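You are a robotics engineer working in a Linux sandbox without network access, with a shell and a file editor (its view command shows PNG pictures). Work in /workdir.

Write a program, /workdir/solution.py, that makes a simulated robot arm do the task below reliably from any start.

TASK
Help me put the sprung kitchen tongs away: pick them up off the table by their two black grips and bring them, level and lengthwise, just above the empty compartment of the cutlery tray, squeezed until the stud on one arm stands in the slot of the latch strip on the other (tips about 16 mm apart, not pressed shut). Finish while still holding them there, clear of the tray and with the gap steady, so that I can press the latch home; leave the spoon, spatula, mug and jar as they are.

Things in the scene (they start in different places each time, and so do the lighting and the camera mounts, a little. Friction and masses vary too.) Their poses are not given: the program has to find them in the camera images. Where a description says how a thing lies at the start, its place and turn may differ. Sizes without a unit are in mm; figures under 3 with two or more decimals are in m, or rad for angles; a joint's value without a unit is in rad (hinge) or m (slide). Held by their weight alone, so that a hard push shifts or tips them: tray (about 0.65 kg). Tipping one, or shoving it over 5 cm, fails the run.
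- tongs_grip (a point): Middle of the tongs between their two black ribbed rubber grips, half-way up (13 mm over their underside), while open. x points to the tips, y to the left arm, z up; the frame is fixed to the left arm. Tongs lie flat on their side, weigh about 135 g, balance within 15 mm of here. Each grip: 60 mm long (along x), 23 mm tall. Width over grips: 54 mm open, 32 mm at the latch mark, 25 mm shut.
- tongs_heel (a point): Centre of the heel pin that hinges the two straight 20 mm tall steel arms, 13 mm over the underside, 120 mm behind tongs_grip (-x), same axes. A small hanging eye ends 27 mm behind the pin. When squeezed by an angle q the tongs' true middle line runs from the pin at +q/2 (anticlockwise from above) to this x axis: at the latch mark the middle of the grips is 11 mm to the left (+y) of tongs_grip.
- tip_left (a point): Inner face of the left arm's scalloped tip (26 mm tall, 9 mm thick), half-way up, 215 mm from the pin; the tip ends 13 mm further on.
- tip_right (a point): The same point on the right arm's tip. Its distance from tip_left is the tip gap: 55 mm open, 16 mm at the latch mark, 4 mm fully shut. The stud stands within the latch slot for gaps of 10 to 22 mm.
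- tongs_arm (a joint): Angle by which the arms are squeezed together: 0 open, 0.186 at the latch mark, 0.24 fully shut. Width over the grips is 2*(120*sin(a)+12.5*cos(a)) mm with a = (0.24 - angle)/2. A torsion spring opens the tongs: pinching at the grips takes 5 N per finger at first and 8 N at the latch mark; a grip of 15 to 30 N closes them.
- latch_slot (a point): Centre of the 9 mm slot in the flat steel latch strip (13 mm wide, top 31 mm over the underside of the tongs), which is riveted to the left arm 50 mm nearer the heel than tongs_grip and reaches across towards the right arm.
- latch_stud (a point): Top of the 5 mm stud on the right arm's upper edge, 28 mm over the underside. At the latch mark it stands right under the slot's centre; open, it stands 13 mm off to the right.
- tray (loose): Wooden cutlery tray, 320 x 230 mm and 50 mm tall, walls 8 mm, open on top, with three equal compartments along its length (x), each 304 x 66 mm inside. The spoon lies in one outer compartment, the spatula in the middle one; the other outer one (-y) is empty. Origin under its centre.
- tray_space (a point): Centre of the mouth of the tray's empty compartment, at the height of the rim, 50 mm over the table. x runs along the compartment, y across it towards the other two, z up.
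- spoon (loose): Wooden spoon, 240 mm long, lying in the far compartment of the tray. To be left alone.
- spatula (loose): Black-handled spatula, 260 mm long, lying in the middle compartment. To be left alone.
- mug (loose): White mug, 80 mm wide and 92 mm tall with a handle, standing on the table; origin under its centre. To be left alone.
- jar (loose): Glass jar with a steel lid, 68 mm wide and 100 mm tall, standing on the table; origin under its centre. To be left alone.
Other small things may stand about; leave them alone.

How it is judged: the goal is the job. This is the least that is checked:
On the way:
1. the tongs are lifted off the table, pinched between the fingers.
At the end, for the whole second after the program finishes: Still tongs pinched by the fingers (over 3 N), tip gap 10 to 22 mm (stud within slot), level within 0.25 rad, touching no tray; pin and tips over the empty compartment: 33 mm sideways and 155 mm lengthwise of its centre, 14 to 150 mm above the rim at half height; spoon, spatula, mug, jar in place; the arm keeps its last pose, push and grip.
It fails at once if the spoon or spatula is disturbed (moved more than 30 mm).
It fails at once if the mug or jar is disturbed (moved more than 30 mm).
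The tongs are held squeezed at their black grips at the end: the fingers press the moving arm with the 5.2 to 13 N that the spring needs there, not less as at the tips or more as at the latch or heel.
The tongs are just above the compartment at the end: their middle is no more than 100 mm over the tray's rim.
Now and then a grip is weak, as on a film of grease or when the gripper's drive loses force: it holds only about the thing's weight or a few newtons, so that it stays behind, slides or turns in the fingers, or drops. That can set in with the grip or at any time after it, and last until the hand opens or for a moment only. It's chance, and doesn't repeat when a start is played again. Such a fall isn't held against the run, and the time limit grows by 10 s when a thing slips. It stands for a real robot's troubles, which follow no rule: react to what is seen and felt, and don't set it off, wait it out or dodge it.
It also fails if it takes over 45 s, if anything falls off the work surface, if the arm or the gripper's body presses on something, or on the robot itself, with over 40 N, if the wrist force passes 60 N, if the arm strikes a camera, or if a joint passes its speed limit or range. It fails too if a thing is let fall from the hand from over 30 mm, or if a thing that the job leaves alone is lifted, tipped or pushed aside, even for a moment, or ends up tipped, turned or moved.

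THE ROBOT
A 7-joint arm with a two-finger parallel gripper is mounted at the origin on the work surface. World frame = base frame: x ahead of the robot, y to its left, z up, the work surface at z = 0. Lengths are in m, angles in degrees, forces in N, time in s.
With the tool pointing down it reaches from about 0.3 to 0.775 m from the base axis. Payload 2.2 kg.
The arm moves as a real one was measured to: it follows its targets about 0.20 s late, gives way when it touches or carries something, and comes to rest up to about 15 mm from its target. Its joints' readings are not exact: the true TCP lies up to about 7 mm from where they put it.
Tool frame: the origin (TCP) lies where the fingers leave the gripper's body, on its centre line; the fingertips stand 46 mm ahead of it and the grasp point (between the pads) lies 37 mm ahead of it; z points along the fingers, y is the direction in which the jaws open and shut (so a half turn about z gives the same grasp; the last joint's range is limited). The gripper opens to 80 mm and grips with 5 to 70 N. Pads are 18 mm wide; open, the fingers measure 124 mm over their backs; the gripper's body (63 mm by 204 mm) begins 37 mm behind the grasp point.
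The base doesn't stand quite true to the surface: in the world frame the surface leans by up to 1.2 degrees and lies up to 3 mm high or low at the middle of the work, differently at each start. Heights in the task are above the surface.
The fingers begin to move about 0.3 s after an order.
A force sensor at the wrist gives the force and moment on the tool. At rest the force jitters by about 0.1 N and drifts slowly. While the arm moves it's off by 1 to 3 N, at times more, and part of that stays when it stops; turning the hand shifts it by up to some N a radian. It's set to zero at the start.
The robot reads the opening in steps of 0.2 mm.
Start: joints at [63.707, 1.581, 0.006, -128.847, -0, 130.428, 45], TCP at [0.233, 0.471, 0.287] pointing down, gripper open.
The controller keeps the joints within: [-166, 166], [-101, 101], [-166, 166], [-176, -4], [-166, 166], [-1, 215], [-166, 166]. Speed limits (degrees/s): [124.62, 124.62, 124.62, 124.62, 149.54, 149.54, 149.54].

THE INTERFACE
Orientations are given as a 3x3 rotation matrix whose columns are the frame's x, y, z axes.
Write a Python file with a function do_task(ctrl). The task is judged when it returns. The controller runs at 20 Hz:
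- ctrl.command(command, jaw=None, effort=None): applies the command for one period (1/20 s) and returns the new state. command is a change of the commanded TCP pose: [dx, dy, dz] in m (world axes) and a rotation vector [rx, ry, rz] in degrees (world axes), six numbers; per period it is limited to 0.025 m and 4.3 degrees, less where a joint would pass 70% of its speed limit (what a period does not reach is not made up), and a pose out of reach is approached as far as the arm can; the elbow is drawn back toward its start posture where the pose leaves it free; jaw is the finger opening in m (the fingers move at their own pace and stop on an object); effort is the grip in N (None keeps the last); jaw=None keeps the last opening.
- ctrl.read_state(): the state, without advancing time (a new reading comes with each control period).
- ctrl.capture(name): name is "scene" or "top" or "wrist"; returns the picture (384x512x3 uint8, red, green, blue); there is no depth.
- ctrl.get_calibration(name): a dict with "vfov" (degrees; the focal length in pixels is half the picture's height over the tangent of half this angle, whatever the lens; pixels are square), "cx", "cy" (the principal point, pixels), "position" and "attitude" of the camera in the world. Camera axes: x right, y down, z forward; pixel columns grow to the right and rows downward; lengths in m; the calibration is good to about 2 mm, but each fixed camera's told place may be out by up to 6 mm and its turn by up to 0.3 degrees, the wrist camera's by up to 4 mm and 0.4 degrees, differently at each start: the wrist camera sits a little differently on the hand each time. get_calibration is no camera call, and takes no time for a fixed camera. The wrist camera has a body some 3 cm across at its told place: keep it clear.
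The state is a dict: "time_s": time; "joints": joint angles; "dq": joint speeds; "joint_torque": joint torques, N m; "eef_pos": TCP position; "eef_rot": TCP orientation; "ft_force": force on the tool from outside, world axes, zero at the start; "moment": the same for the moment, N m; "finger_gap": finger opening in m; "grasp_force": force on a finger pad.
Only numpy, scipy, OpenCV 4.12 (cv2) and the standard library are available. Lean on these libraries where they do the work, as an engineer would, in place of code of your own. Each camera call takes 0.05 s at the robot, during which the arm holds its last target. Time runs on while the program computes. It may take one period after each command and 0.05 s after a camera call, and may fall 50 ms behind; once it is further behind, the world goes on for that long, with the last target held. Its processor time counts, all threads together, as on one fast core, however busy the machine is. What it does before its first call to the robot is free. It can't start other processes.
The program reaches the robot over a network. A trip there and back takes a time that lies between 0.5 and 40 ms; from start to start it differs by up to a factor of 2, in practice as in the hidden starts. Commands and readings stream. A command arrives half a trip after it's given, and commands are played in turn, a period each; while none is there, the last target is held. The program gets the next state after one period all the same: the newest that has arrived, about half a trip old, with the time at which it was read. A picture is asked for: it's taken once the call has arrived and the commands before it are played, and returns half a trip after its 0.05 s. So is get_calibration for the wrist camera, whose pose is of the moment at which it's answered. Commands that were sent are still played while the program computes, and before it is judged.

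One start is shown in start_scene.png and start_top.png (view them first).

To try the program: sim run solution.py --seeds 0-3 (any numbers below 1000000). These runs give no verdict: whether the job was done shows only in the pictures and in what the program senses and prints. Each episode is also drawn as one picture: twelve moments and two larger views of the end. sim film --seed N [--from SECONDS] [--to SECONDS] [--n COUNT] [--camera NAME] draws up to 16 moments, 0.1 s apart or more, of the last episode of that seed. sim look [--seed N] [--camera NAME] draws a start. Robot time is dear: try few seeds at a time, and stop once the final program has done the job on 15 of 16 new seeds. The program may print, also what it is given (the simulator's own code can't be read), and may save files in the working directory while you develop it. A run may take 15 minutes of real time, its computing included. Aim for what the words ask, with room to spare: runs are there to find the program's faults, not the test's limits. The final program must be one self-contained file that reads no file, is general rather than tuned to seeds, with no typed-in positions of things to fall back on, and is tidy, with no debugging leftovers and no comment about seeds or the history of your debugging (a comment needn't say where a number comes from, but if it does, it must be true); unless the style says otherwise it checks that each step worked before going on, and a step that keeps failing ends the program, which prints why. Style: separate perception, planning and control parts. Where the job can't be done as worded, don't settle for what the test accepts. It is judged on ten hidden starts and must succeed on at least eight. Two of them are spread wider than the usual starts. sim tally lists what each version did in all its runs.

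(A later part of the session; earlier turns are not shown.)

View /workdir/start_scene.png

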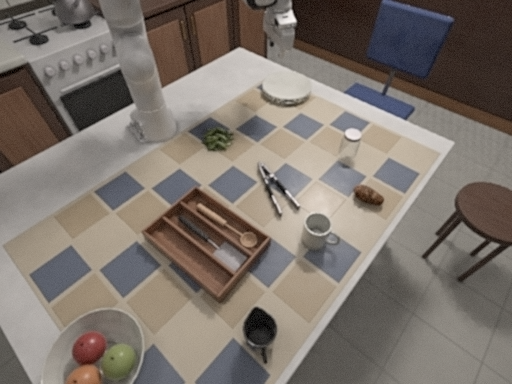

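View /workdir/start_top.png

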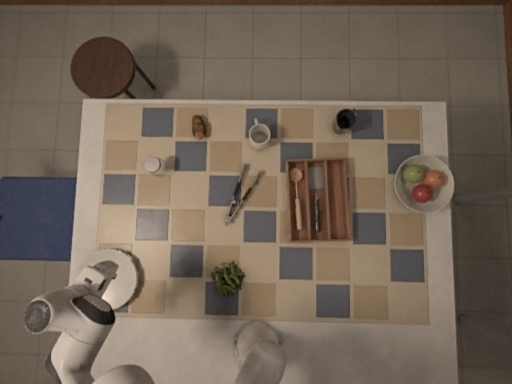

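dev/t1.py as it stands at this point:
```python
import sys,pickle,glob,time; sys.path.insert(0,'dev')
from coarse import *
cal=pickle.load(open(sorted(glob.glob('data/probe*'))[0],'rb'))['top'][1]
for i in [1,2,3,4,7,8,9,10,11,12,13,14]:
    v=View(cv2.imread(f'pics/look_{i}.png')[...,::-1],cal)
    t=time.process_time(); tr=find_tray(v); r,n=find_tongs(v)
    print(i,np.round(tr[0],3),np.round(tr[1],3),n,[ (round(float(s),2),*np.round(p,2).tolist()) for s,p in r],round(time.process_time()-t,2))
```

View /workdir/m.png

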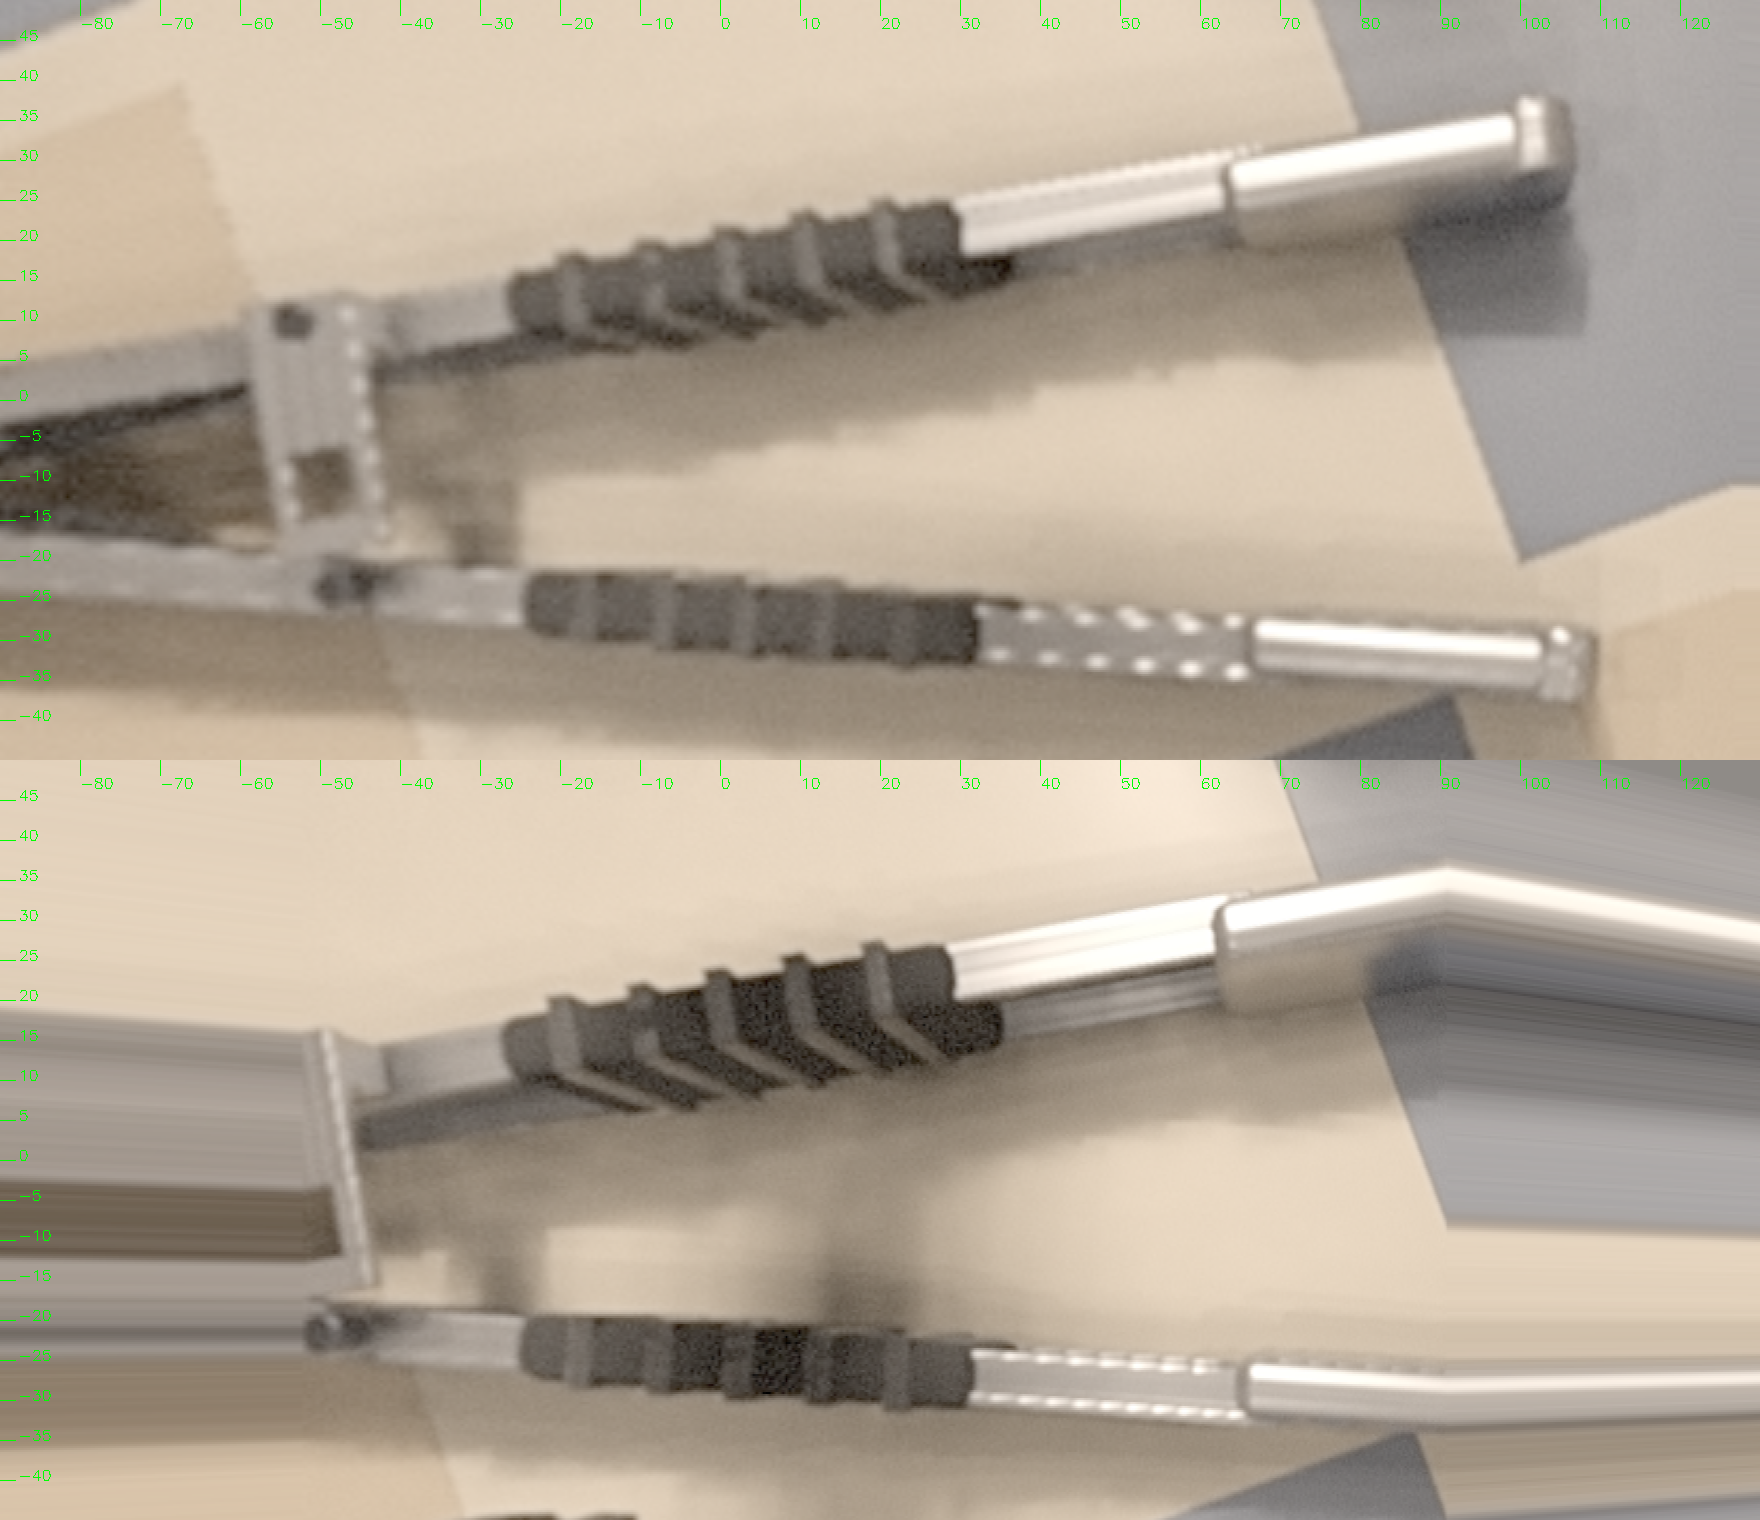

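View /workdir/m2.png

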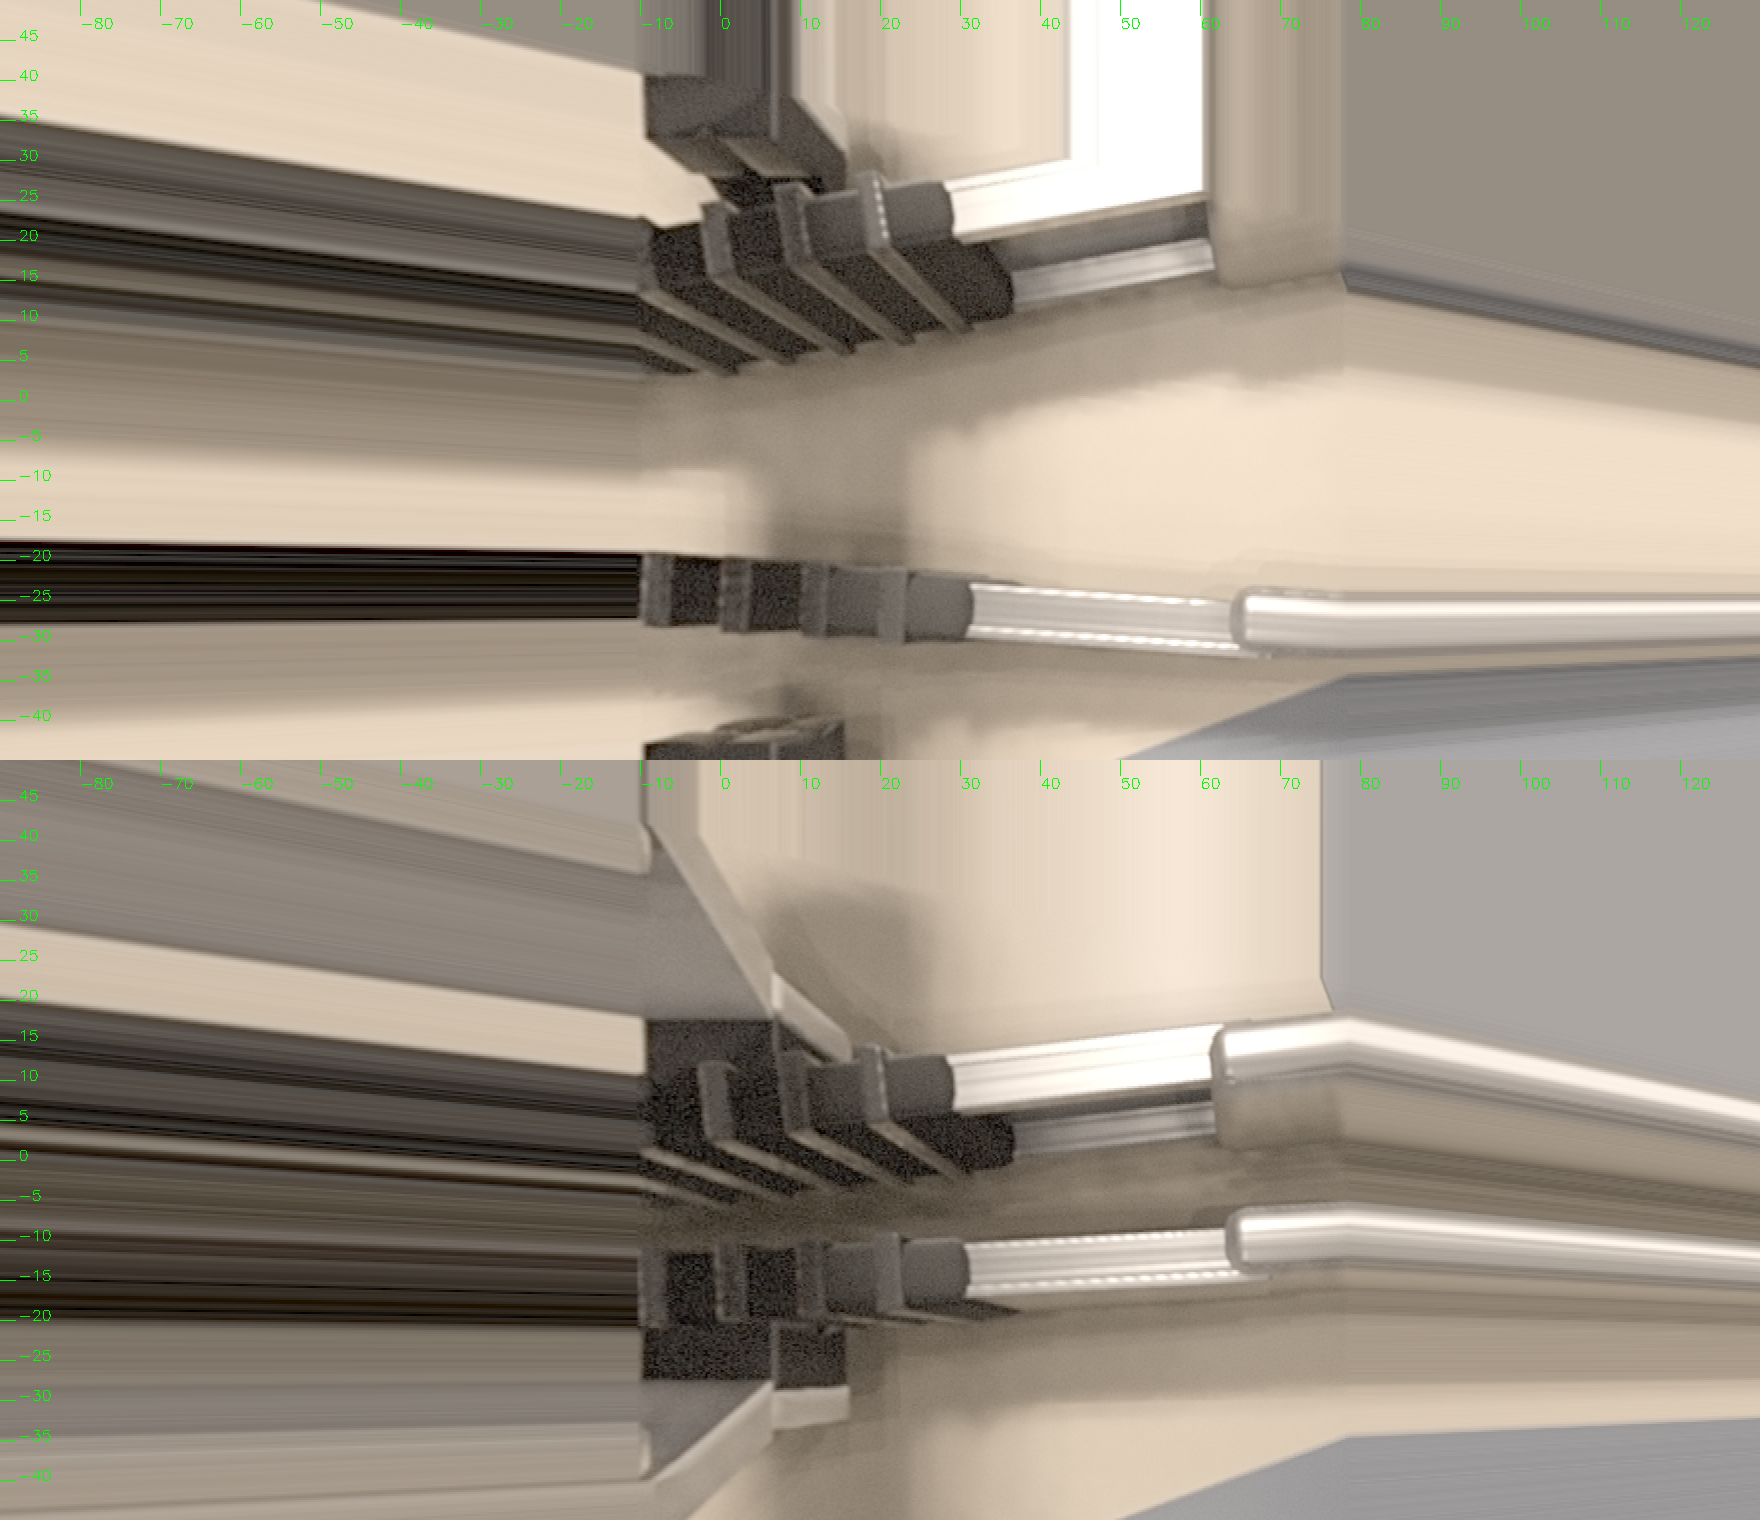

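```bash
cd /workdir; cat > solution.py <<'E'
"""Pick the sprung tongs up by their grips and hold them, squeezed to the latch
mark, level and lengthwise just above the empty compartment of the cutlery tray.

Parts: geometry, perception, planning, control, and the task that joins them.
Units are m, rad, N and s. A pose is (x, y, z, yaw, pitch, roll). The hand's pose
is that of the grasp point, with x along the tool's x and z back up the fingers,
so a hand that holds the tongs squarely has the same pose as they have.
"""
from collections import deque
from dataclasses import dataclass

import cv2
import numpy as np
from scipy.optimize import differential_evolution
from scipy.spatial.transform import Rotation

cv2.setNumThreads(1)

# ------------------------------------------------------------------ geometry

PIN_TO_GRIP = 0.120
TONGS_MID = 0.013               # their middle, over what they lie on
OPEN_ANGLE = 0.12               # of each arm from the middle line
GRIP_OFFSET = 0.0125            # a grip's outer face from its arm's line
LATCH_WIDTH = 0.032             # over the grips
LENGTH_CENTRE = -0.016          # middle of the tongs' length, from the grips
# Each arm as a row of boxes: from, to (along the arm, from the pin), inner and
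# outer face (across it), half height, and whether the box is black.
ARM_BOXES = ((0.015, 0.088, 0.0045, 0.0112, 0.0100, False),
             (0.091, 0.149, 0.0042, 0.0118, 0.0110, True),
             (0.152, 0.183, 0.0045, 0.0112, 0.0100, False),
             (0.185, 0.228, 0.0030, 0.0105, 0.0115, False))

TRAY_LENGTH, TRAY_WIDTH, TRAY_HEIGHT = 0.320, 0.230, 0.050
TRAY_FLOOR = 0.008
COMPARTMENT_PITCH = 0.074

GRASP_AHEAD = 0.037             # grasp point from the TCP
FINGERTIP_AHEAD = 0.009         # fingertips from the grasp point
JAW_OPEN = 0.080
TOOL_TO_HAND = np.diag([1.0, -1.0, -1.0])


class Failure(Exception):
    """A step did not work."""


class GripLost(Failure):
    """The tongs are no longer held as they were picked up."""


def make_pose(x, y, z, yaw, pitch=0.0, roll=0.0):
    return np.array([x, y, z, yaw, pitch, roll], float)


def attitude(pose):
    """Rotation matrix of one pose, or of each of several."""
    return Rotation.from_euler("ZYX", pose[..., 3:]).as_matrix()


def place(poses, points):
    """Points (n, 3) given in the frame of each pose, in the poses' own frame."""
    return points @ np.swapaxes(attitude(poses), -1, -2) + poses[..., None, :3]


def shifted(pose, x=0.0, y=0.0, z=0.0):
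    """The pose moved along its own axes."""
    return np.r_[pose[:3] + attitude(pose) @ (x, y, z), pose[3:]]


def at_height(pose, z):
    return make_pose(pose[0], pose[1], z, pose[3])


def wrap(angle):
    return (angle + np.pi) % (2 * np.pi) - np.pi


def on_arm(along, across, z, side, angle=OPEN_ANGLE):
    """Points on the left (side 1) or right (side -1) arm, in the tongs' frame."""
    along, across, z = np.broadcast_arrays(along, across, z)
    c, s = np.cos(angle), np.sin(angle)
    return np.stack([along * c - across * s - PIN_TO_GRIP,
                     side * (along * s + across * c), z], -1)


def arm_angle(width):
    """Each arm's angle from the middle line at this width over the grips."""
    return float(np.clip((width / 2 - GRIP_OFFSET) / PIN_TO_GRIP, 0.0, OPEN_ANGLE))


# ---------------------------------------------------------------- perception

@dataclass
class View:
    """A picture and the pinhole camera that took it."""
    image: np.ndarray
    focal: float
    centre: np.ndarray
    position: np.ndarray
    axes: np.ndarray

    @classmethod
    def of(cls, image, calibration):
        focal = image.shape[0] / 2 / np.tan(np.radians(calibration["vfov"]) / 2)
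        return cls(image.astype(np.float32), focal,
                   np.array([calibration["cx"], calibration["cy"]]),
                   np.array(calibration["position"]), np.array(calibration["attitude"]))

    def project(self, points):
        local = (points - self.position) @ self.axes
        return local[..., :2] / np.maximum(local[..., 2:], 1e-3) * self.focal + self.centre

    def on_plane(self, pixels, z):
        flat = (pixels - self.centre) / self.focal
        rays = np.concatenate([flat, np.ones_like(flat[..., :1])], -1) @ self.axes.T
        return self.position + rays * (z - self.position[2]) / np.minimum(rays[..., 2:], -1e-3)

    def sample(self, layers, points):
        """Values of an image-sized array at points (m, n, 3); zero outside the picture."""
        return cv2.remap(layers, self.project(points).astype(np.float32), None, cv2.INTER_LINEAR)

    def log_grey(self):
        return np.log(self.image.mean(2) + 10)

    def wood(self):
        """0 to 1: how much each pixel has the tray's reddish colour."""
        smooth = cv2.GaussianBlur(self.image, (0, 0), 0.8) + 4
        redness = np.log(smooth[..., 0] / smooth[..., 1])
        cloth = np.percentile(redness, 30)
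        return np.clip((redness - cloth - 0.13) / 0.10, 0, 1).astype(np.float32)


def in_reach(points):
    radius = np.hypot(points[..., 0], points[..., 1])
    return (radius > 0.22) & (radius < 0.88) & (points[..., 0] > 0.1)


class Outline:
    """Scores poses by how well a model's edges lie on the edges of one picture.

    An edge is (start, end, spacing, weight, contrast). Edges run anticlockwise
    round the thing as the camera sees it. Contrast is 1 where the outside is
    the brighter side, -1 where it is the darker and 0 where it may be either.
    """

    def __init__(self, view, layer, edges, blur, full_step):
        self.view, self.full_step = view, full_step
        slopes = []
        for sigma in (blur, 3 * blur):
            smooth = cv2.GaussianBlur(layer, (0, 0), sigma) * np.float32(sigma * np.sqrt(2 * np.pi))
            slopes += [cv2.Sobel(smooth, cv2.CV_32F, *d, scale=1 / 8) for d in ((1, 0), (0, 1))]
        self.slopes = cv2.merge(slopes)
        rows = []
        for start, end, spacing, weight, contrast in edges:
            length = np.linalg.norm(end - start)
            count = max(3, int(length / spacing))
            rows += [np.r_[start + (end - start) * (i + 0.5) / count,
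                           (end - start) / length, weight, contrast] for i in range(count)]
        rows = np.array(rows)
        self.points, self.tangents = rows[:, :3], rows[:, 3:6]
        self.weights, self.contrast = rows[:, 6], rows[:, 7]

    def weight_in_view(self, pose):
        pixels = self.view.project(place(pose, self.points))
        size = self.view.image.shape[1::-1]
        return self.weights[((pixels > 0) & (pixels < size)).all(1)].sum()

    def support(self, poses):
        pixels = self.view.project(place(poses, self.points))
        along = self.view.project(place(poses, self.points + 1e-3 * self.tangents)) - pixels
        along /= np.linalg.norm(along, axis=-1, keepdims=True) + 1e-9
        slopes = cv2.remap(self.slopes, pixels.astype(np.float32), None, cv2.INTER_LINEAR)
        du, dv = slopes[..., 0::2], slopes[..., 1::2]
        across = np.tanh((dv * along[..., :1] - du * along[..., 1:]) / self.full_step)
        astray = np.tanh((du * along[..., :1] + dv * along[..., 1:]) / self.full_step)
        contrast = self.contrast[:, None]
        match = np.where(contrast == 0, np.abs(across), contrast * across) - 0.5 * np.abs(astray)
        return match.mean(-1) @ self.weights


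def fit_pose(outlines, guess, spread, generations=40):
    """Best pose within +-spread of the guess (x, y along its heading), and its score (at most 1)."""
    spread = np.asarray(spread, float)
    free = np.flatnonzero(spread)
    heading = attitude(at_height(guess, 0.0))

    def poses_of(offsets):
        steps = np.zeros((offsets.shape[1], 6))
        steps[:, free] = offsets.T
        steps[:, :3] = steps[:, :3] @ heading.T
        return guess + steps

    def cost(offsets):
        poses = poses_of(offsets)
        return -sum(outline.support(poses) for outline in outlines)

    best = differential_evolution(
        cost, [(-s, s) for s in spread[free]], x0=np.zeros(len(free)), popsize=16,
        maxiter=generations, tol=0.002, recombination=0.9, polish=False,
        vectorized=True, updating="deferred", rng=0)
    pose = poses_of(best.x[:, None])[0]
    in_view = sum(max(o.weight_in_view(pose), o.weight_in_view(guess)) for o in outlines)
    return pose, -best.fun / max(in_view, 1.0)


def tongs_outline(view, pose, angle):
    """The tongs' edges as this view sees them near this pose."""
    eye = (view.position - pose[:3]) @ attitude(pose)
    edges = []
    for side in (1, -1):
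        eye_across = side * eye[1] * np.cos(angle) - (eye[0] + PIN_TO_GRIP) * np.sin(angle)
        for start, end, inner, outer, half, black in ARM_BOXES:
            inner_z = -half if eye_across < inner else half
            outer_z = -half if eye_across > outer else half
            sides = [((start, inner, inner_z), (end, inner, inner_z), 1.0),
                     ((end, outer, outer_z), (start, outer, outer_z), 1.0)]
            if black or start == ARM_BOXES[-1][0]:
                sides += [((end, inner + 0.001, half), (end, outer - 0.001, half), 2.0),
                          ((start, outer - 0.001, half), (start, inner + 0.001, half), 2.0)]
            for a, b, weight in sides:
                ends = [on_arm(*a, side, angle), on_arm(*b, side, angle)][::side]
                edges.append((*ends, 0.005 if black else 0.008, weight, int(black)))
    blur = max(0.6, 0.0005 * view.focal / np.linalg.norm(eye))
    return Outline(view, view.log_grey(), edges, blur, full_step=0.5)


def fit_tongs(views, guess, spread, angle=OPEN_ANGLE, generations=40):
    return fit_pose([tongs_outline(v, guess, angle) for v in views], guess, spread, generations)


def tray_outline(view, pose):
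    """The silhouette of the tray's box as this view sees it near this pose."""
    corners = np.array([(x * TRAY_LENGTH / 2, y * TRAY_WIDTH / 2, z * TRAY_HEIGHT)
                        for x in (-1, 1) for y in (-1, 1) for z in (0, 1)])
    eye = (view.position - pose[:3]) @ attitude(pose)
    shadow = (corners - eye)[:, :2] / (eye[2] - corners[:, 2:])
    hull = corners[cv2.convexHull(shadow.astype(np.float32), returnPoints=False).ravel()]
    edges = [(a, b, 0.008, 1.0, -1) for a, b in zip(hull, np.roll(hull, -1, 0))]
    blur = max(1.0, 0.001 * view.focal / eye[2])
    return Outline(view, view.wood(), edges, blur, full_step=0.7)


def find_tray(views):
    """The tray's pose, turned so that its empty compartment is on its -y side."""
    top = views[0]
    height, width = top.image.shape[:2]
    plane = top.on_plane(np.dstack(np.meshgrid(np.arange(width), np.arange(height))), TRAY_HEIGHT)
    mask = ((top.wood() > 0.5) & in_reach(plane)).astype(np.uint8)
    mask = cv2.morphologyEx(mask, cv2.MORPH_OPEN, np.ones((2, 2), np.uint8))
    contours, _ = cv2.findContours(mask, cv2.RETR_EXTERNAL, cv2.CHAIN_APPROX_NONE)
    if not contours:
        raise Failure("nothing of the tray's colour is in sight")
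    rim = top.on_plane(max(contours, key=cv2.contourArea)[:, 0], TRAY_HEIGHT)
    (x, y), (a, b), turn = cv2.minAreaRect(rim[:, :2].astype(np.float32))
    guess = make_pose(x, y, 0.0, np.radians(turn) + (np.pi / 2 if b > a else 0.0))
    tray, score = fit_pose([tray_outline(v, guess) for v in views], guess,
                           (0.03, 0.03, 0, 0.12, 0, 0), generations=25)
    if score < 0.3:
        raise Failure(f"the tray's outline does not match the pictures (score {score:.2f})")

    # A utensil shows as a streak down the middle of its compartment.
    grey = top.log_grey()
    lane = np.array([(x, y, 0.02) for x in np.linspace(-0.12, 0.12, 40)
                     for y in np.linspace(-0.018, 0.018, 13)])
    streak = []
    for side in (-1, 1):
        points = place(tray, lane + (0, side * COMPARTMENT_PITCH, 0)).reshape(40, 13, 3)
        values = top.sample(grey, points)
        streak.append(np.abs(2 * values[:, 3:-3] - values[:, :-6] - values[:, 6:]).mean())
    tray[3] = wrap(tray[3] + (np.pi if streak[0] > streak[1] else 0.0))
    return tray


class TongsPattern:
    """Scores poses in a distant view: two black bars on a V of steel, with clear table round it."""

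    def __init__(self, view):
        self.view = view
        colour = np.log(cv2.GaussianBlur(view.image, (0, 0), 0.6) + 8)
        disc = cv2.getStructuringElement(cv2.MORPH_ELLIPSE, (9, 9))
        self.dark = cv2.morphologyEx(colour.mean(2), cv2.MORPH_BLACKHAT, disc)
        surround = np.log(cv2.medianBlur(view.image.astype(np.uint8), 15).astype(np.float32) + 8)
        change = colour - surround
        unlike = np.abs(change).mean(2) + 2 * np.abs(change[..., 0] - change[..., 2])
        self.layers = cv2.merge([self.dark, np.minimum(unlike, 0.5)])
        grip = np.linspace(0.095, 0.145, 6)
        steel = np.r_[np.linspace(0.01, 0.08, 4), np.linspace(0.16, 0.22, 4)]
        parts = [on_arm(along, across, 0.005, side)
                 for along, across in ((grip, 0.008), (steel, 0.008), (np.linspace(0, 0.22, 6), 0.032))
                 for side in (1, -1)]
        parts.append(on_arm(np.linspace(0.14, 0.22, 5), 0.0, 0.005, 1, angle=0.0))
        self.points = np.vstack(parts)
        self.splits = np.cumsum([len(part) for part in parts])[:-1]

    def dark_spots(self, z, limit=300):
        peaks = (self.dark > 0.35) & (self.dark >= cv2.dilate(self.dark, np.ones((2, 2))))
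        points = self.view.on_plane(np.argwhere(peaks)[:, ::-1], z)
        reachable = in_reach(points)
        return points[reachable][np.argsort(-self.dark[peaks][reachable])[:limit]]

    def score(self, poses):
        values = self.view.sample(self.layers, place(poses, self.points))
        dark, unlike = np.array([p.mean(1) for p in np.split(values, self.splits, 1)]).transpose(2, 0, 1)
        return (np.minimum(dark[:2].min(0), 1.0) + 2 * unlike[2:4].min(0)
                - 0.5 * dark[2:4].mean(0) - unlike[4:].sum(0))


def find_tongs(views, heights=(TONGS_MID,), count=3):
    """Rough poses of the open tongs from the fixed cameras, the likeliest first."""
    patterns = [TongsPattern(view) for view in views]

    def score(poses):
        return np.mean([pattern.score(poses) for pattern in patterns], 0)

    left_grip = on_arm(PIN_TO_GRIP, 0.008, 0.005, 1)
    poses, scores = [], []
    for z in heights:
        spots = patterns[0].dark_spots(z + left_grip[2], limit=500)
        if not len(spots):
            raise Failure("nothing like the tongs' black grips is in sight")
        for yaw in np.radians(np.arange(-180, 180, 6)):
            turned = make_pose(0, 0, 0, yaw)
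            poses.append(turned + np.pad(spots - attitude(turned) @ left_grip, ((0, 0), (0, 3))))
            scores.append(patterns[0].score(poses[-1]))
    poses = np.vstack(poses)[np.argsort(-np.concatenate(scores))[:1000]]
    scores = score(poses)

    grid = np.zeros((125, 6))
    grid[:, [0, 1, 3]] = (np.indices((5, 5, 5)).reshape(3, -1).T - 2) * (0.002, 0.002, 0.03)
    found = []
    for _ in range(2 * count):
        pose = poses[np.argmax(scores)]
        same = (np.hypot(*(poses - pose)[:, :2].T) < 0.04) & (np.cos(poses[:, 3] - pose[3]) > 0.8)
        scores[same] = -np.inf
        for scale in (1.0, 0.5, 0.25):
            tried = score(pose + scale * grid)
            pose = pose + scale * grid[np.argmax(tried)]
        found.append((tried.max(), pose))
    found.sort(key=lambda item: -item[0])
    return found[:count]
E
cat > dev/t3.py <<'E'
import sys,pickle,glob,time; sys.path.insert(0,'.')
from solution import *
np.set_printoptions(suppress=True,precision=4,linewidth=200)
def draw(v,o,pose):
    i=cv2.resize(np.ascontiguousarray(v.image[...,::-1]).astype(np.uint8),None,fx=1.25,fy=1.25)
    for p in v.project(place(pose,o.points)): cv2.circle(i,tuple(np.clip((p+.5)*1.25,-99,9999).astype(int).tolist()),1,(0,255,0),-1)
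    return i
if __name__=='__main__':
  for f in glob.glob('data/probe*'):
    d=pickle.load(open(f,'rb')); vs=[View.of(*d[n]) for n in('top','scene')]
    t=time.process_time();print(find_tray(vs),time.process_time()-t); print(find_tongs(vs),time.process_time()-t)
  log,shots=pickle.load(open(sorted(glob.glob('data/ex_*'))[0],'rb'))
  vs=[View.of(s[2],s[3]) for s in shots[:2]]
  tray=find_tray(vs); c=find_tongs(vs); print(tray,c); out=[]
  for v in vs: print(fit_pose([tray_outline(v,tray)],tray,(.02,.02,0,.1,0,0)))
  out.append(draw(vs[1],tray_outline(vs[1],tray),tray))
  ref=None
  for tag,n,im,cal,s in shots:
    if n!='wrist': continue
    v=View.of(im,cal); t=time.process_time()
    if tag in('hover','low','down'):
        p,sc=fit_tongs([v],c[0][1],(.02,.02,.018,.12,0,0)); a=.12
    else:
        if tag in('over','end'): print('tray',fit_pose([tray_outline(v,tray)],tray,(0,.02,0,0,0,0)))
        R=s['eef_rot']@TOOL_TO_HAND; g=s['eef_pos']-R[:,2]*.037
        v.position=(v.position-g)@R; v.axes=R.T@v.axes; a=arm_angle(s['finger_gap'])
        if ref is None: p,sc=fit_tongs([v],np.zeros(6),(.012,.006,.01,.03,.03,0),a); ref=p
        else: p,sc=fit_tongs([v],ref,(.015,0,.012,0,.3,0),a)
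    print(tag,p,round(sc,2),round(time.process_time()-t,3)); out.append(draw(v,tongs_outline(v,p,a),p))
  while len(out)%3: out.append(out[0]*0)
  cv2.imwrite('m.png',np.vstack([np.hstack(out[i:i+3]) for i in range(0,len(out),3)]))
E
OMP_NUM_THREADS=1 python3 dev/t3.py
```

View /workdir/m.png

```text
[ 0.5182  0.282   0.     -0.0562  0.      0.    ] 0.07088786899999999
[(np.float32(0.71256137), array([ 0.5016, -0.2223,  0.013 , -0.0675,  0.    ,  0.    ])), (np.float32(0.35086524), array([ 0.5011, -0.2196,  0.013 , -3.1341,  0.    ,  0.    ])), (np.float32(0.25519183), array([ 0.2073,  0.1096,  0.013 , -3.0294,  0.    ,  0.    ]))] 0.26481578299999997
[0.5819 0.1312 0.     0.2215 0.     0.    ] 0.06431303499999996
[(np.float32(0.8906372), array([ 0.4901, -0.2391,  0.013 , -0.5086,  0.    ,  0.    ])), (np.float32(0.40380594), array([0.2203, 0.1031, 0.013 , 3.0669, 0.    , 0.    ])), (np.float32(0.37145132), array([ 0.485 , -0.2334,  0.013 ,  2.5805,  0.    ,  0.    ]))] 0.272103785
[ 0.4787 -0.2559  0.      0.2035  0.      0.    ] [(np.float32(0.96795404), array([ 0.5596,  0.2707,  0.013 , -0.3739,  0.    ,  0.    ])), (np.float32(0.64288265), array([0.5607, 0.2696, 0.013 , 2.8274, 0.    , 0.    ])), (np.float32(0.36126828), array([0.5145, 0.2751, 0.013 , 1.4511, 0.    , 0.    ]))]
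(array([ 0.4807, -0.2603,  0.    ,  0.2072,  0.    ,  0.    ]), np.float64(0.6222021922682037))
(array([ 0.4774, -0.2551,  0.    ,  0.2033,  0.    ,  0.    ]), np.float64(0.6148707187560395))
hover [ 0.5626  0.2643  0.0171 -0.2935  0.      0.    ] 0.47 0.053
low [ 0.5623  0.2665  0.0166 -0.2897  0.      0.    ] 0.5 0.059
down [ 0.5627  0.2684  0.0164 -0.3062  0.      0.    ] 0.4 0.075
grip [ 0.001   0.0028 -0.0086  0.03   -0.0293  0.    ] 0.26 0.113
lift [ 0.0046  0.0029 -0.0073  0.03   -0.1508  0.    ] 0.45 0.049
tray (array([ 0.4772, -0.2484,  0.    ,  0.2035,  0.    ,  0.    ]), np.float64(0.4682094464099128))
over [ 0.0058  0.003  -0.0059  0.03   -0.1471  0.    ] 0.34 0.068
tray (array([ 0.4793, -0.2588,  0.    ,  0.2035,  0.    ,  0.    ]), np.float64(0.6258624396731051))
end [ 0.0106  0.0031 -0.015   0.03    0.1956  0.    ] 0.23 0.06
```

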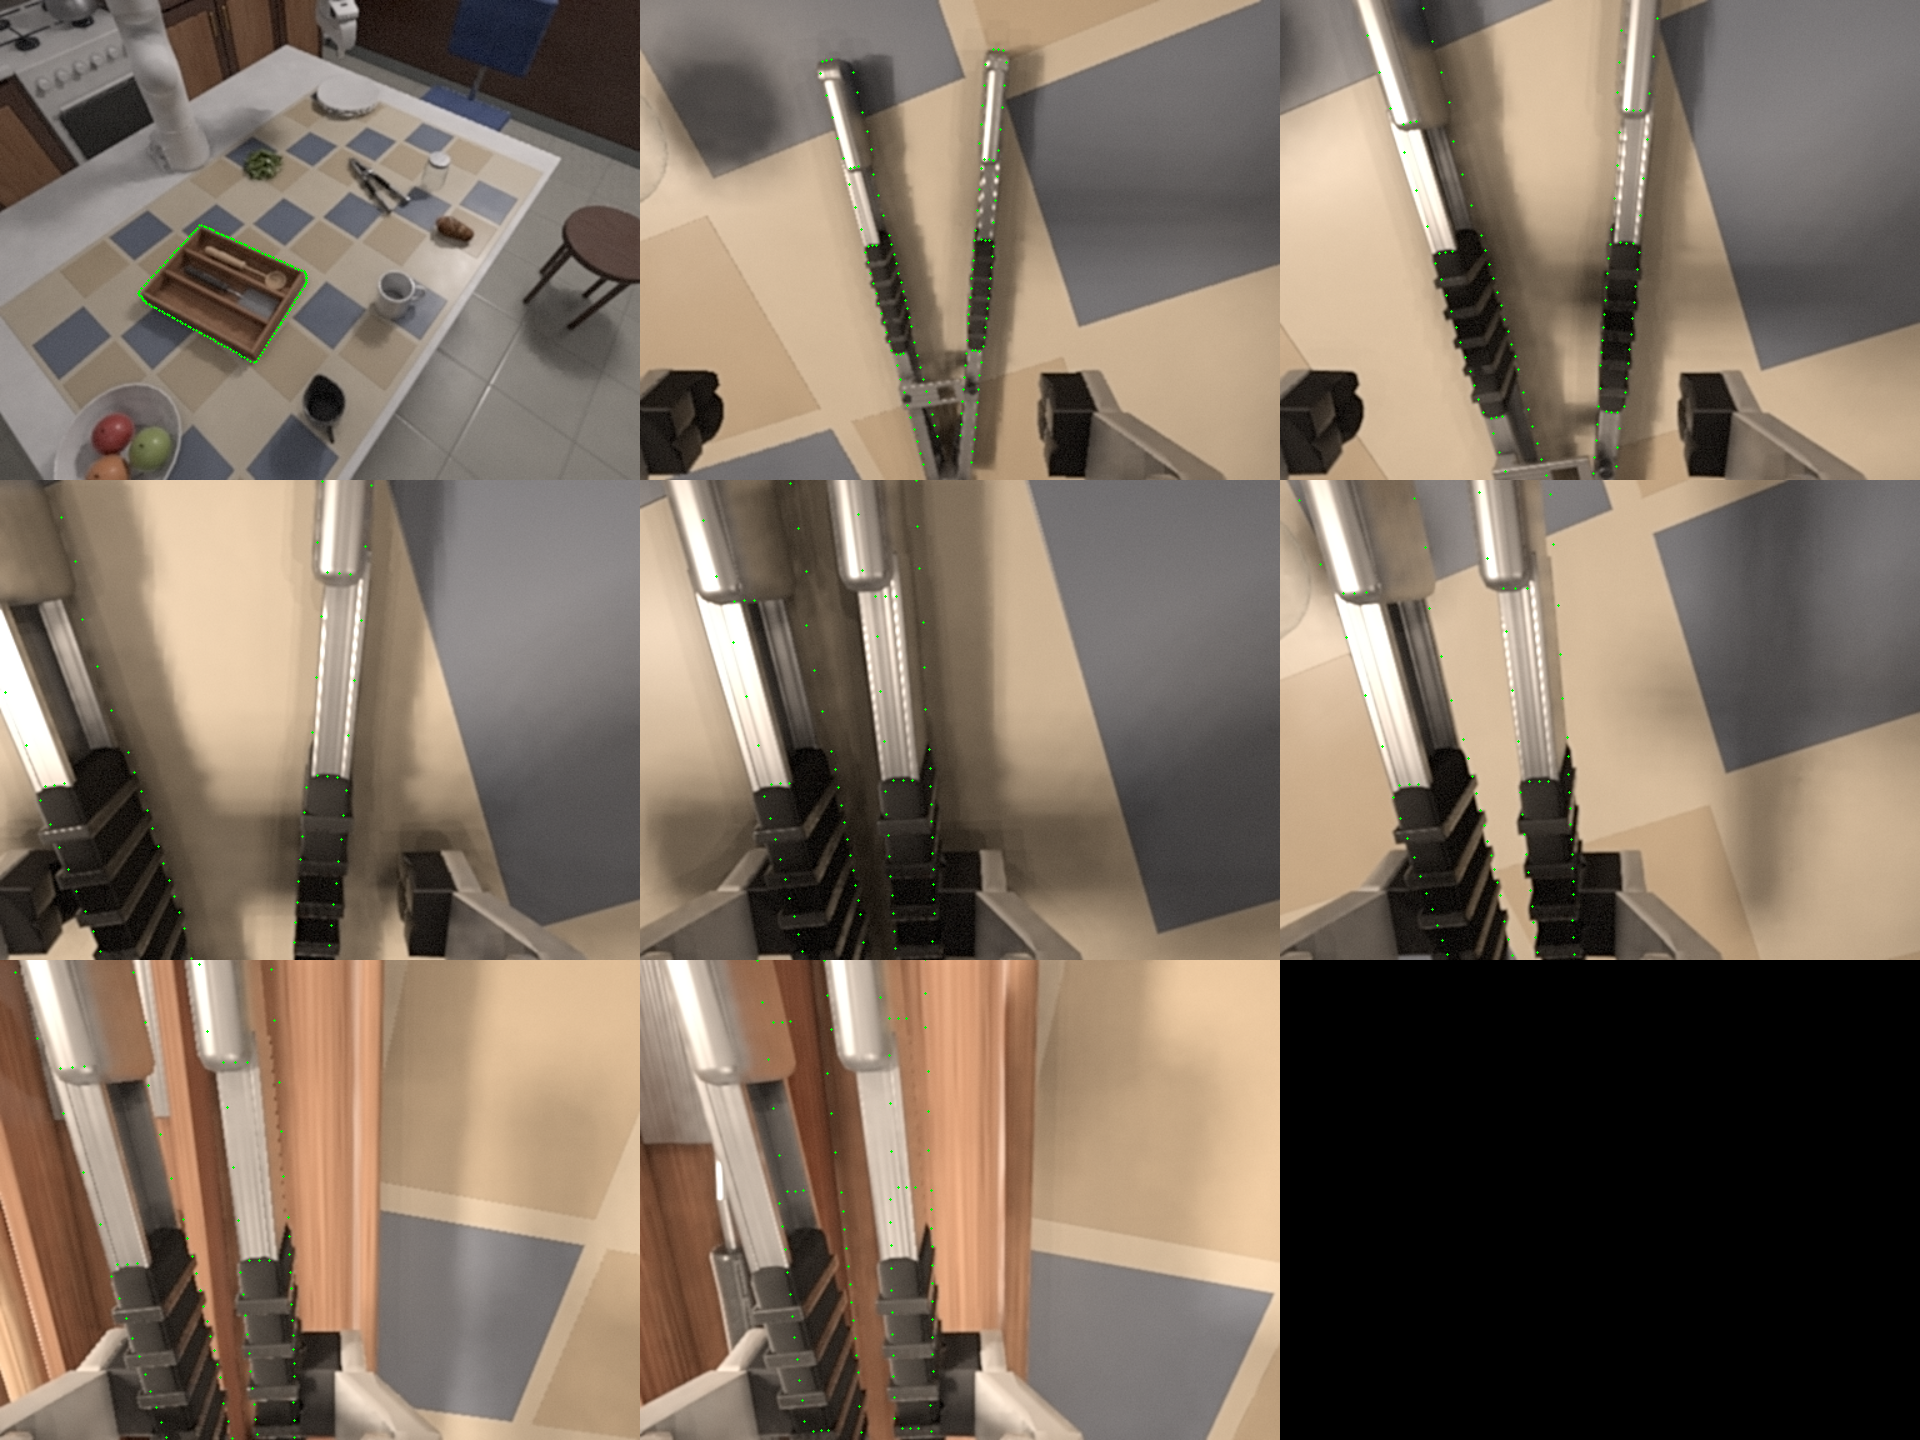

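```bash
cd /workdir; python3 - <<'E'
s=open('solution.py').read()
s=s.replace('''    An edge is (start, end, spacing, weight, contrast). Edges run anticlockwise
    round the thing as the camera sees it. Contrast is 1 where the outside is
    the brighter side, -1 where it is the darker and 0 where it may be either.
    """

    def __init__(self, view, layer, edges, blur, full_step):''','''    Each row of `marks` is a point on an edge, the edge's direction, a weight and
    a contrast. Edges run anticlockwise round the thing as the camera sees it.
    Contrast is 1 where the outside is the brighter side, -1 where it is the
    darker and 0 where it may be either.
    """

    def __init__(self, view, layer, marks, blur, full_step):''')
a=s.index("        rows = []\n        for start, end, spacing"); b=s.index("    def weight_in_view")
s=s[:a]+'''        self.points, self.tangents = marks[:, :3], marks[:, 3:6]
        self.weights, self.contrast = marks[:, 6], marks[:, 7]

'''+s[b:]
s=s.replace('''def fit_pose(''','''def edge_marks(start, end, spacing, weight, contrast):
    """Outline marks along one straight edge."""
    length = np.linalg.norm(end - start)
    count = max(3, int(length / spacing))
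    points = start + np.outer((np.arange(count) + 0.5) / count, end - start)
    return np.c_[points, np.tile(np.r_[(end - start) / length, weight, contrast], (count, 1))]


def fit_pose(''',1)
s=s.replace('''    edges = []
    for side''','''    marks = []
    for side''').replace("edges.append((*ends, 0.005 if black else 0.008, weight, int(black)))","marks.append(edge_marks(*ends, 0.005 if black else 0.008, weight, int(black)))").replace("view.log_grey(), edges, blur","view.log_grey(), np.vstack(marks), blur")
s=s.replace('''    edges = [(a, b, 0.008, 1.0, -1) for a, b in zip(hull, np.roll(hull, -1, 0))]
    blur = max(1.0, 0.001 * view.focal / eye[2])
    return Outline(view, view.wood(), edges, blur, full_step=0.7)''','''    marks = [edge_marks(a, b, 0.008, 1.0, -1) for a, b in zip(hull, np.roll(hull, -1, 0))]
    per_metre = view.focal / eye[2]
    glint = np.ones((2 * int(0.006 * per_metre) + 1,) * 2, np.uint8)
    wood = cv2.morphologyEx(view.wood(), cv2.MORPH_CLOSE, glint)
    return Outline(view, wood, np.vstack(marks), max(1.0, 0.001 * per_metre), full_step=0.7)''')
s+='''

class HeldTongs:
    """Follows the tongs in the hand, by the edges they showed when first squeezed.

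    Its views are wrist pictures with the camera placed in the hand's frame.
    """

    def __init__(self, view, guess, angle):
        self.pose, self.score = fit_tongs([view], guess, (0.006, 0.008, 0.004, 0.07, 0, 0), angle)
        inside = np.zeros(view.image.shape[:2], np.uint8)
        for side in (1, -1):
            for start, end, inner, outer, half, _ in ARM_BOXES:
                box = np.meshgrid((start - 0.002, end + 0.002), (inner, outer), (-half, half))
                corners = place(self.pose, on_arm(*box, side, angle).reshape(-1, 3))
                if (corners[:, 0] > 0).any():
                    cv2.fillConvexPoly(inside, cv2.convexHull(view.project(corners).astype(np.int32)), 1)

        smooth = cv2.GaussianBlur(view.log_grey(), (0, 0), 2.0)
        du, dv = ((cv2.Sobel(smooth, cv2.CV_32F, *d) * 625).astype(np.int16) for d in ((1, 0), (0, 1)))
        rows, columns = np.nonzero(cv2.Canny(du, dv, 200, 350, L2gradient=True) & inside)
        pixels = np.c_[columns, rows]
        along = np.c_[dv[rows, columns], -du[rows, columns]].astype(float)
        along /= np.linalg.norm(along, axis=1, keepdims=True)
        top = self.pose[2] + 0.011
        points = view.on_plane(pixels, top)
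        tangents = view.on_plane(pixels + along, top) - points
        tangents /= np.linalg.norm(tangents, axis=1, keepdims=True)
        # Crosswise edges are few but they alone show a slide, so both kinds get equal shares.
        clear_of_fingers = points[:, 0] > 0.020
        crosswise = np.abs(tangents[:, 1]) > 0.6
        kinds = [np.flatnonzero(clear_of_fingers & kind) for kind in (crosswise, ~crosswise)]
        chosen = np.concatenate([kind[::len(kind) // 80 + 1] for kind in kinds])
        if len(chosen) < 30:
            raise GripLost("the wrist camera sees no tongs in the hand")
        self.marks = np.c_[points[chosen], tangents[chosen], np.ones((len(chosen), 2))]

    def movement(self, view):
        """How the tongs have moved about the grasp point since then, and the score of that match."""
        outline = Outline(view, view.log_grey(), self.marks, blur=2.0, full_step=0.5)
        return fit_pose([outline], np.zeros(6), (0.012, 0.002, 0.010, 0.04, 0.25, 0), generations=30)
'''
open('solution.py','w').write(s)
t=open('dev/t3.py').read()
a=t.index("        if ref is None"); b=t.index("  while len(out)")
t=t[:a]+'''        if ref is None: ref=HeldTongs(v,make_pose(0.002,0,-.001,0),a); print('ref',ref.pose,ref.score,len(ref.marks)); out.append(draw(v,tongs_outline(v,ref.pose,a),ref.pose))
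        p,sc=ref.movement(v)
        print(tag,p,round(sc,2),round(time.process_time()-t,3)); out.append(draw(v,Outline(v,v.log_grey(),ref.marks,2,1),p))
'''+t[b:]
open('dev/t3.py','w').write(t)
E
OMP_NUM_THREADS=1 python3 dev/t3.py | tail -9
```

View /workdir/m.png

```text
(array([ 0.4806, -0.2604,  0.    ,  0.2078,  0.    ,  0.    ]), np.float64(0.6234260777961798))
(array([ 0.4771, -0.2551,  0.    ,  0.201 ,  0.    ,  0.    ]), np.float64(0.6172288621276596))
ref [ 0.0029  0.0018 -0.0034  0.07    0.      0.    ] 0.3786646216809869 145
grip [0. 0. 0. 0. 0. 0.] 0.68 0.157
lift [-0.0002  0.0002 -0.0002  0.0005  0.0019  0.    ] 0.47 0.071
tray (array([ 0.4791, -0.2592,  0.    ,  0.2021,  0.    ,  0.    ]), np.float64(0.4485376565926432))
over [ 0.0002  0.0006 -0.0009  0.0036 -0.0036  0.    ] 0.3 0.087
tray (array([ 0.479 , -0.2588,  0.    ,  0.2021,  0.    ,  0.    ]), np.float64(0.6261114619647126))
end [-0.0012  0.0002  0.0004  0.0135  0.0769  0.    ] 0.35 0.084
```

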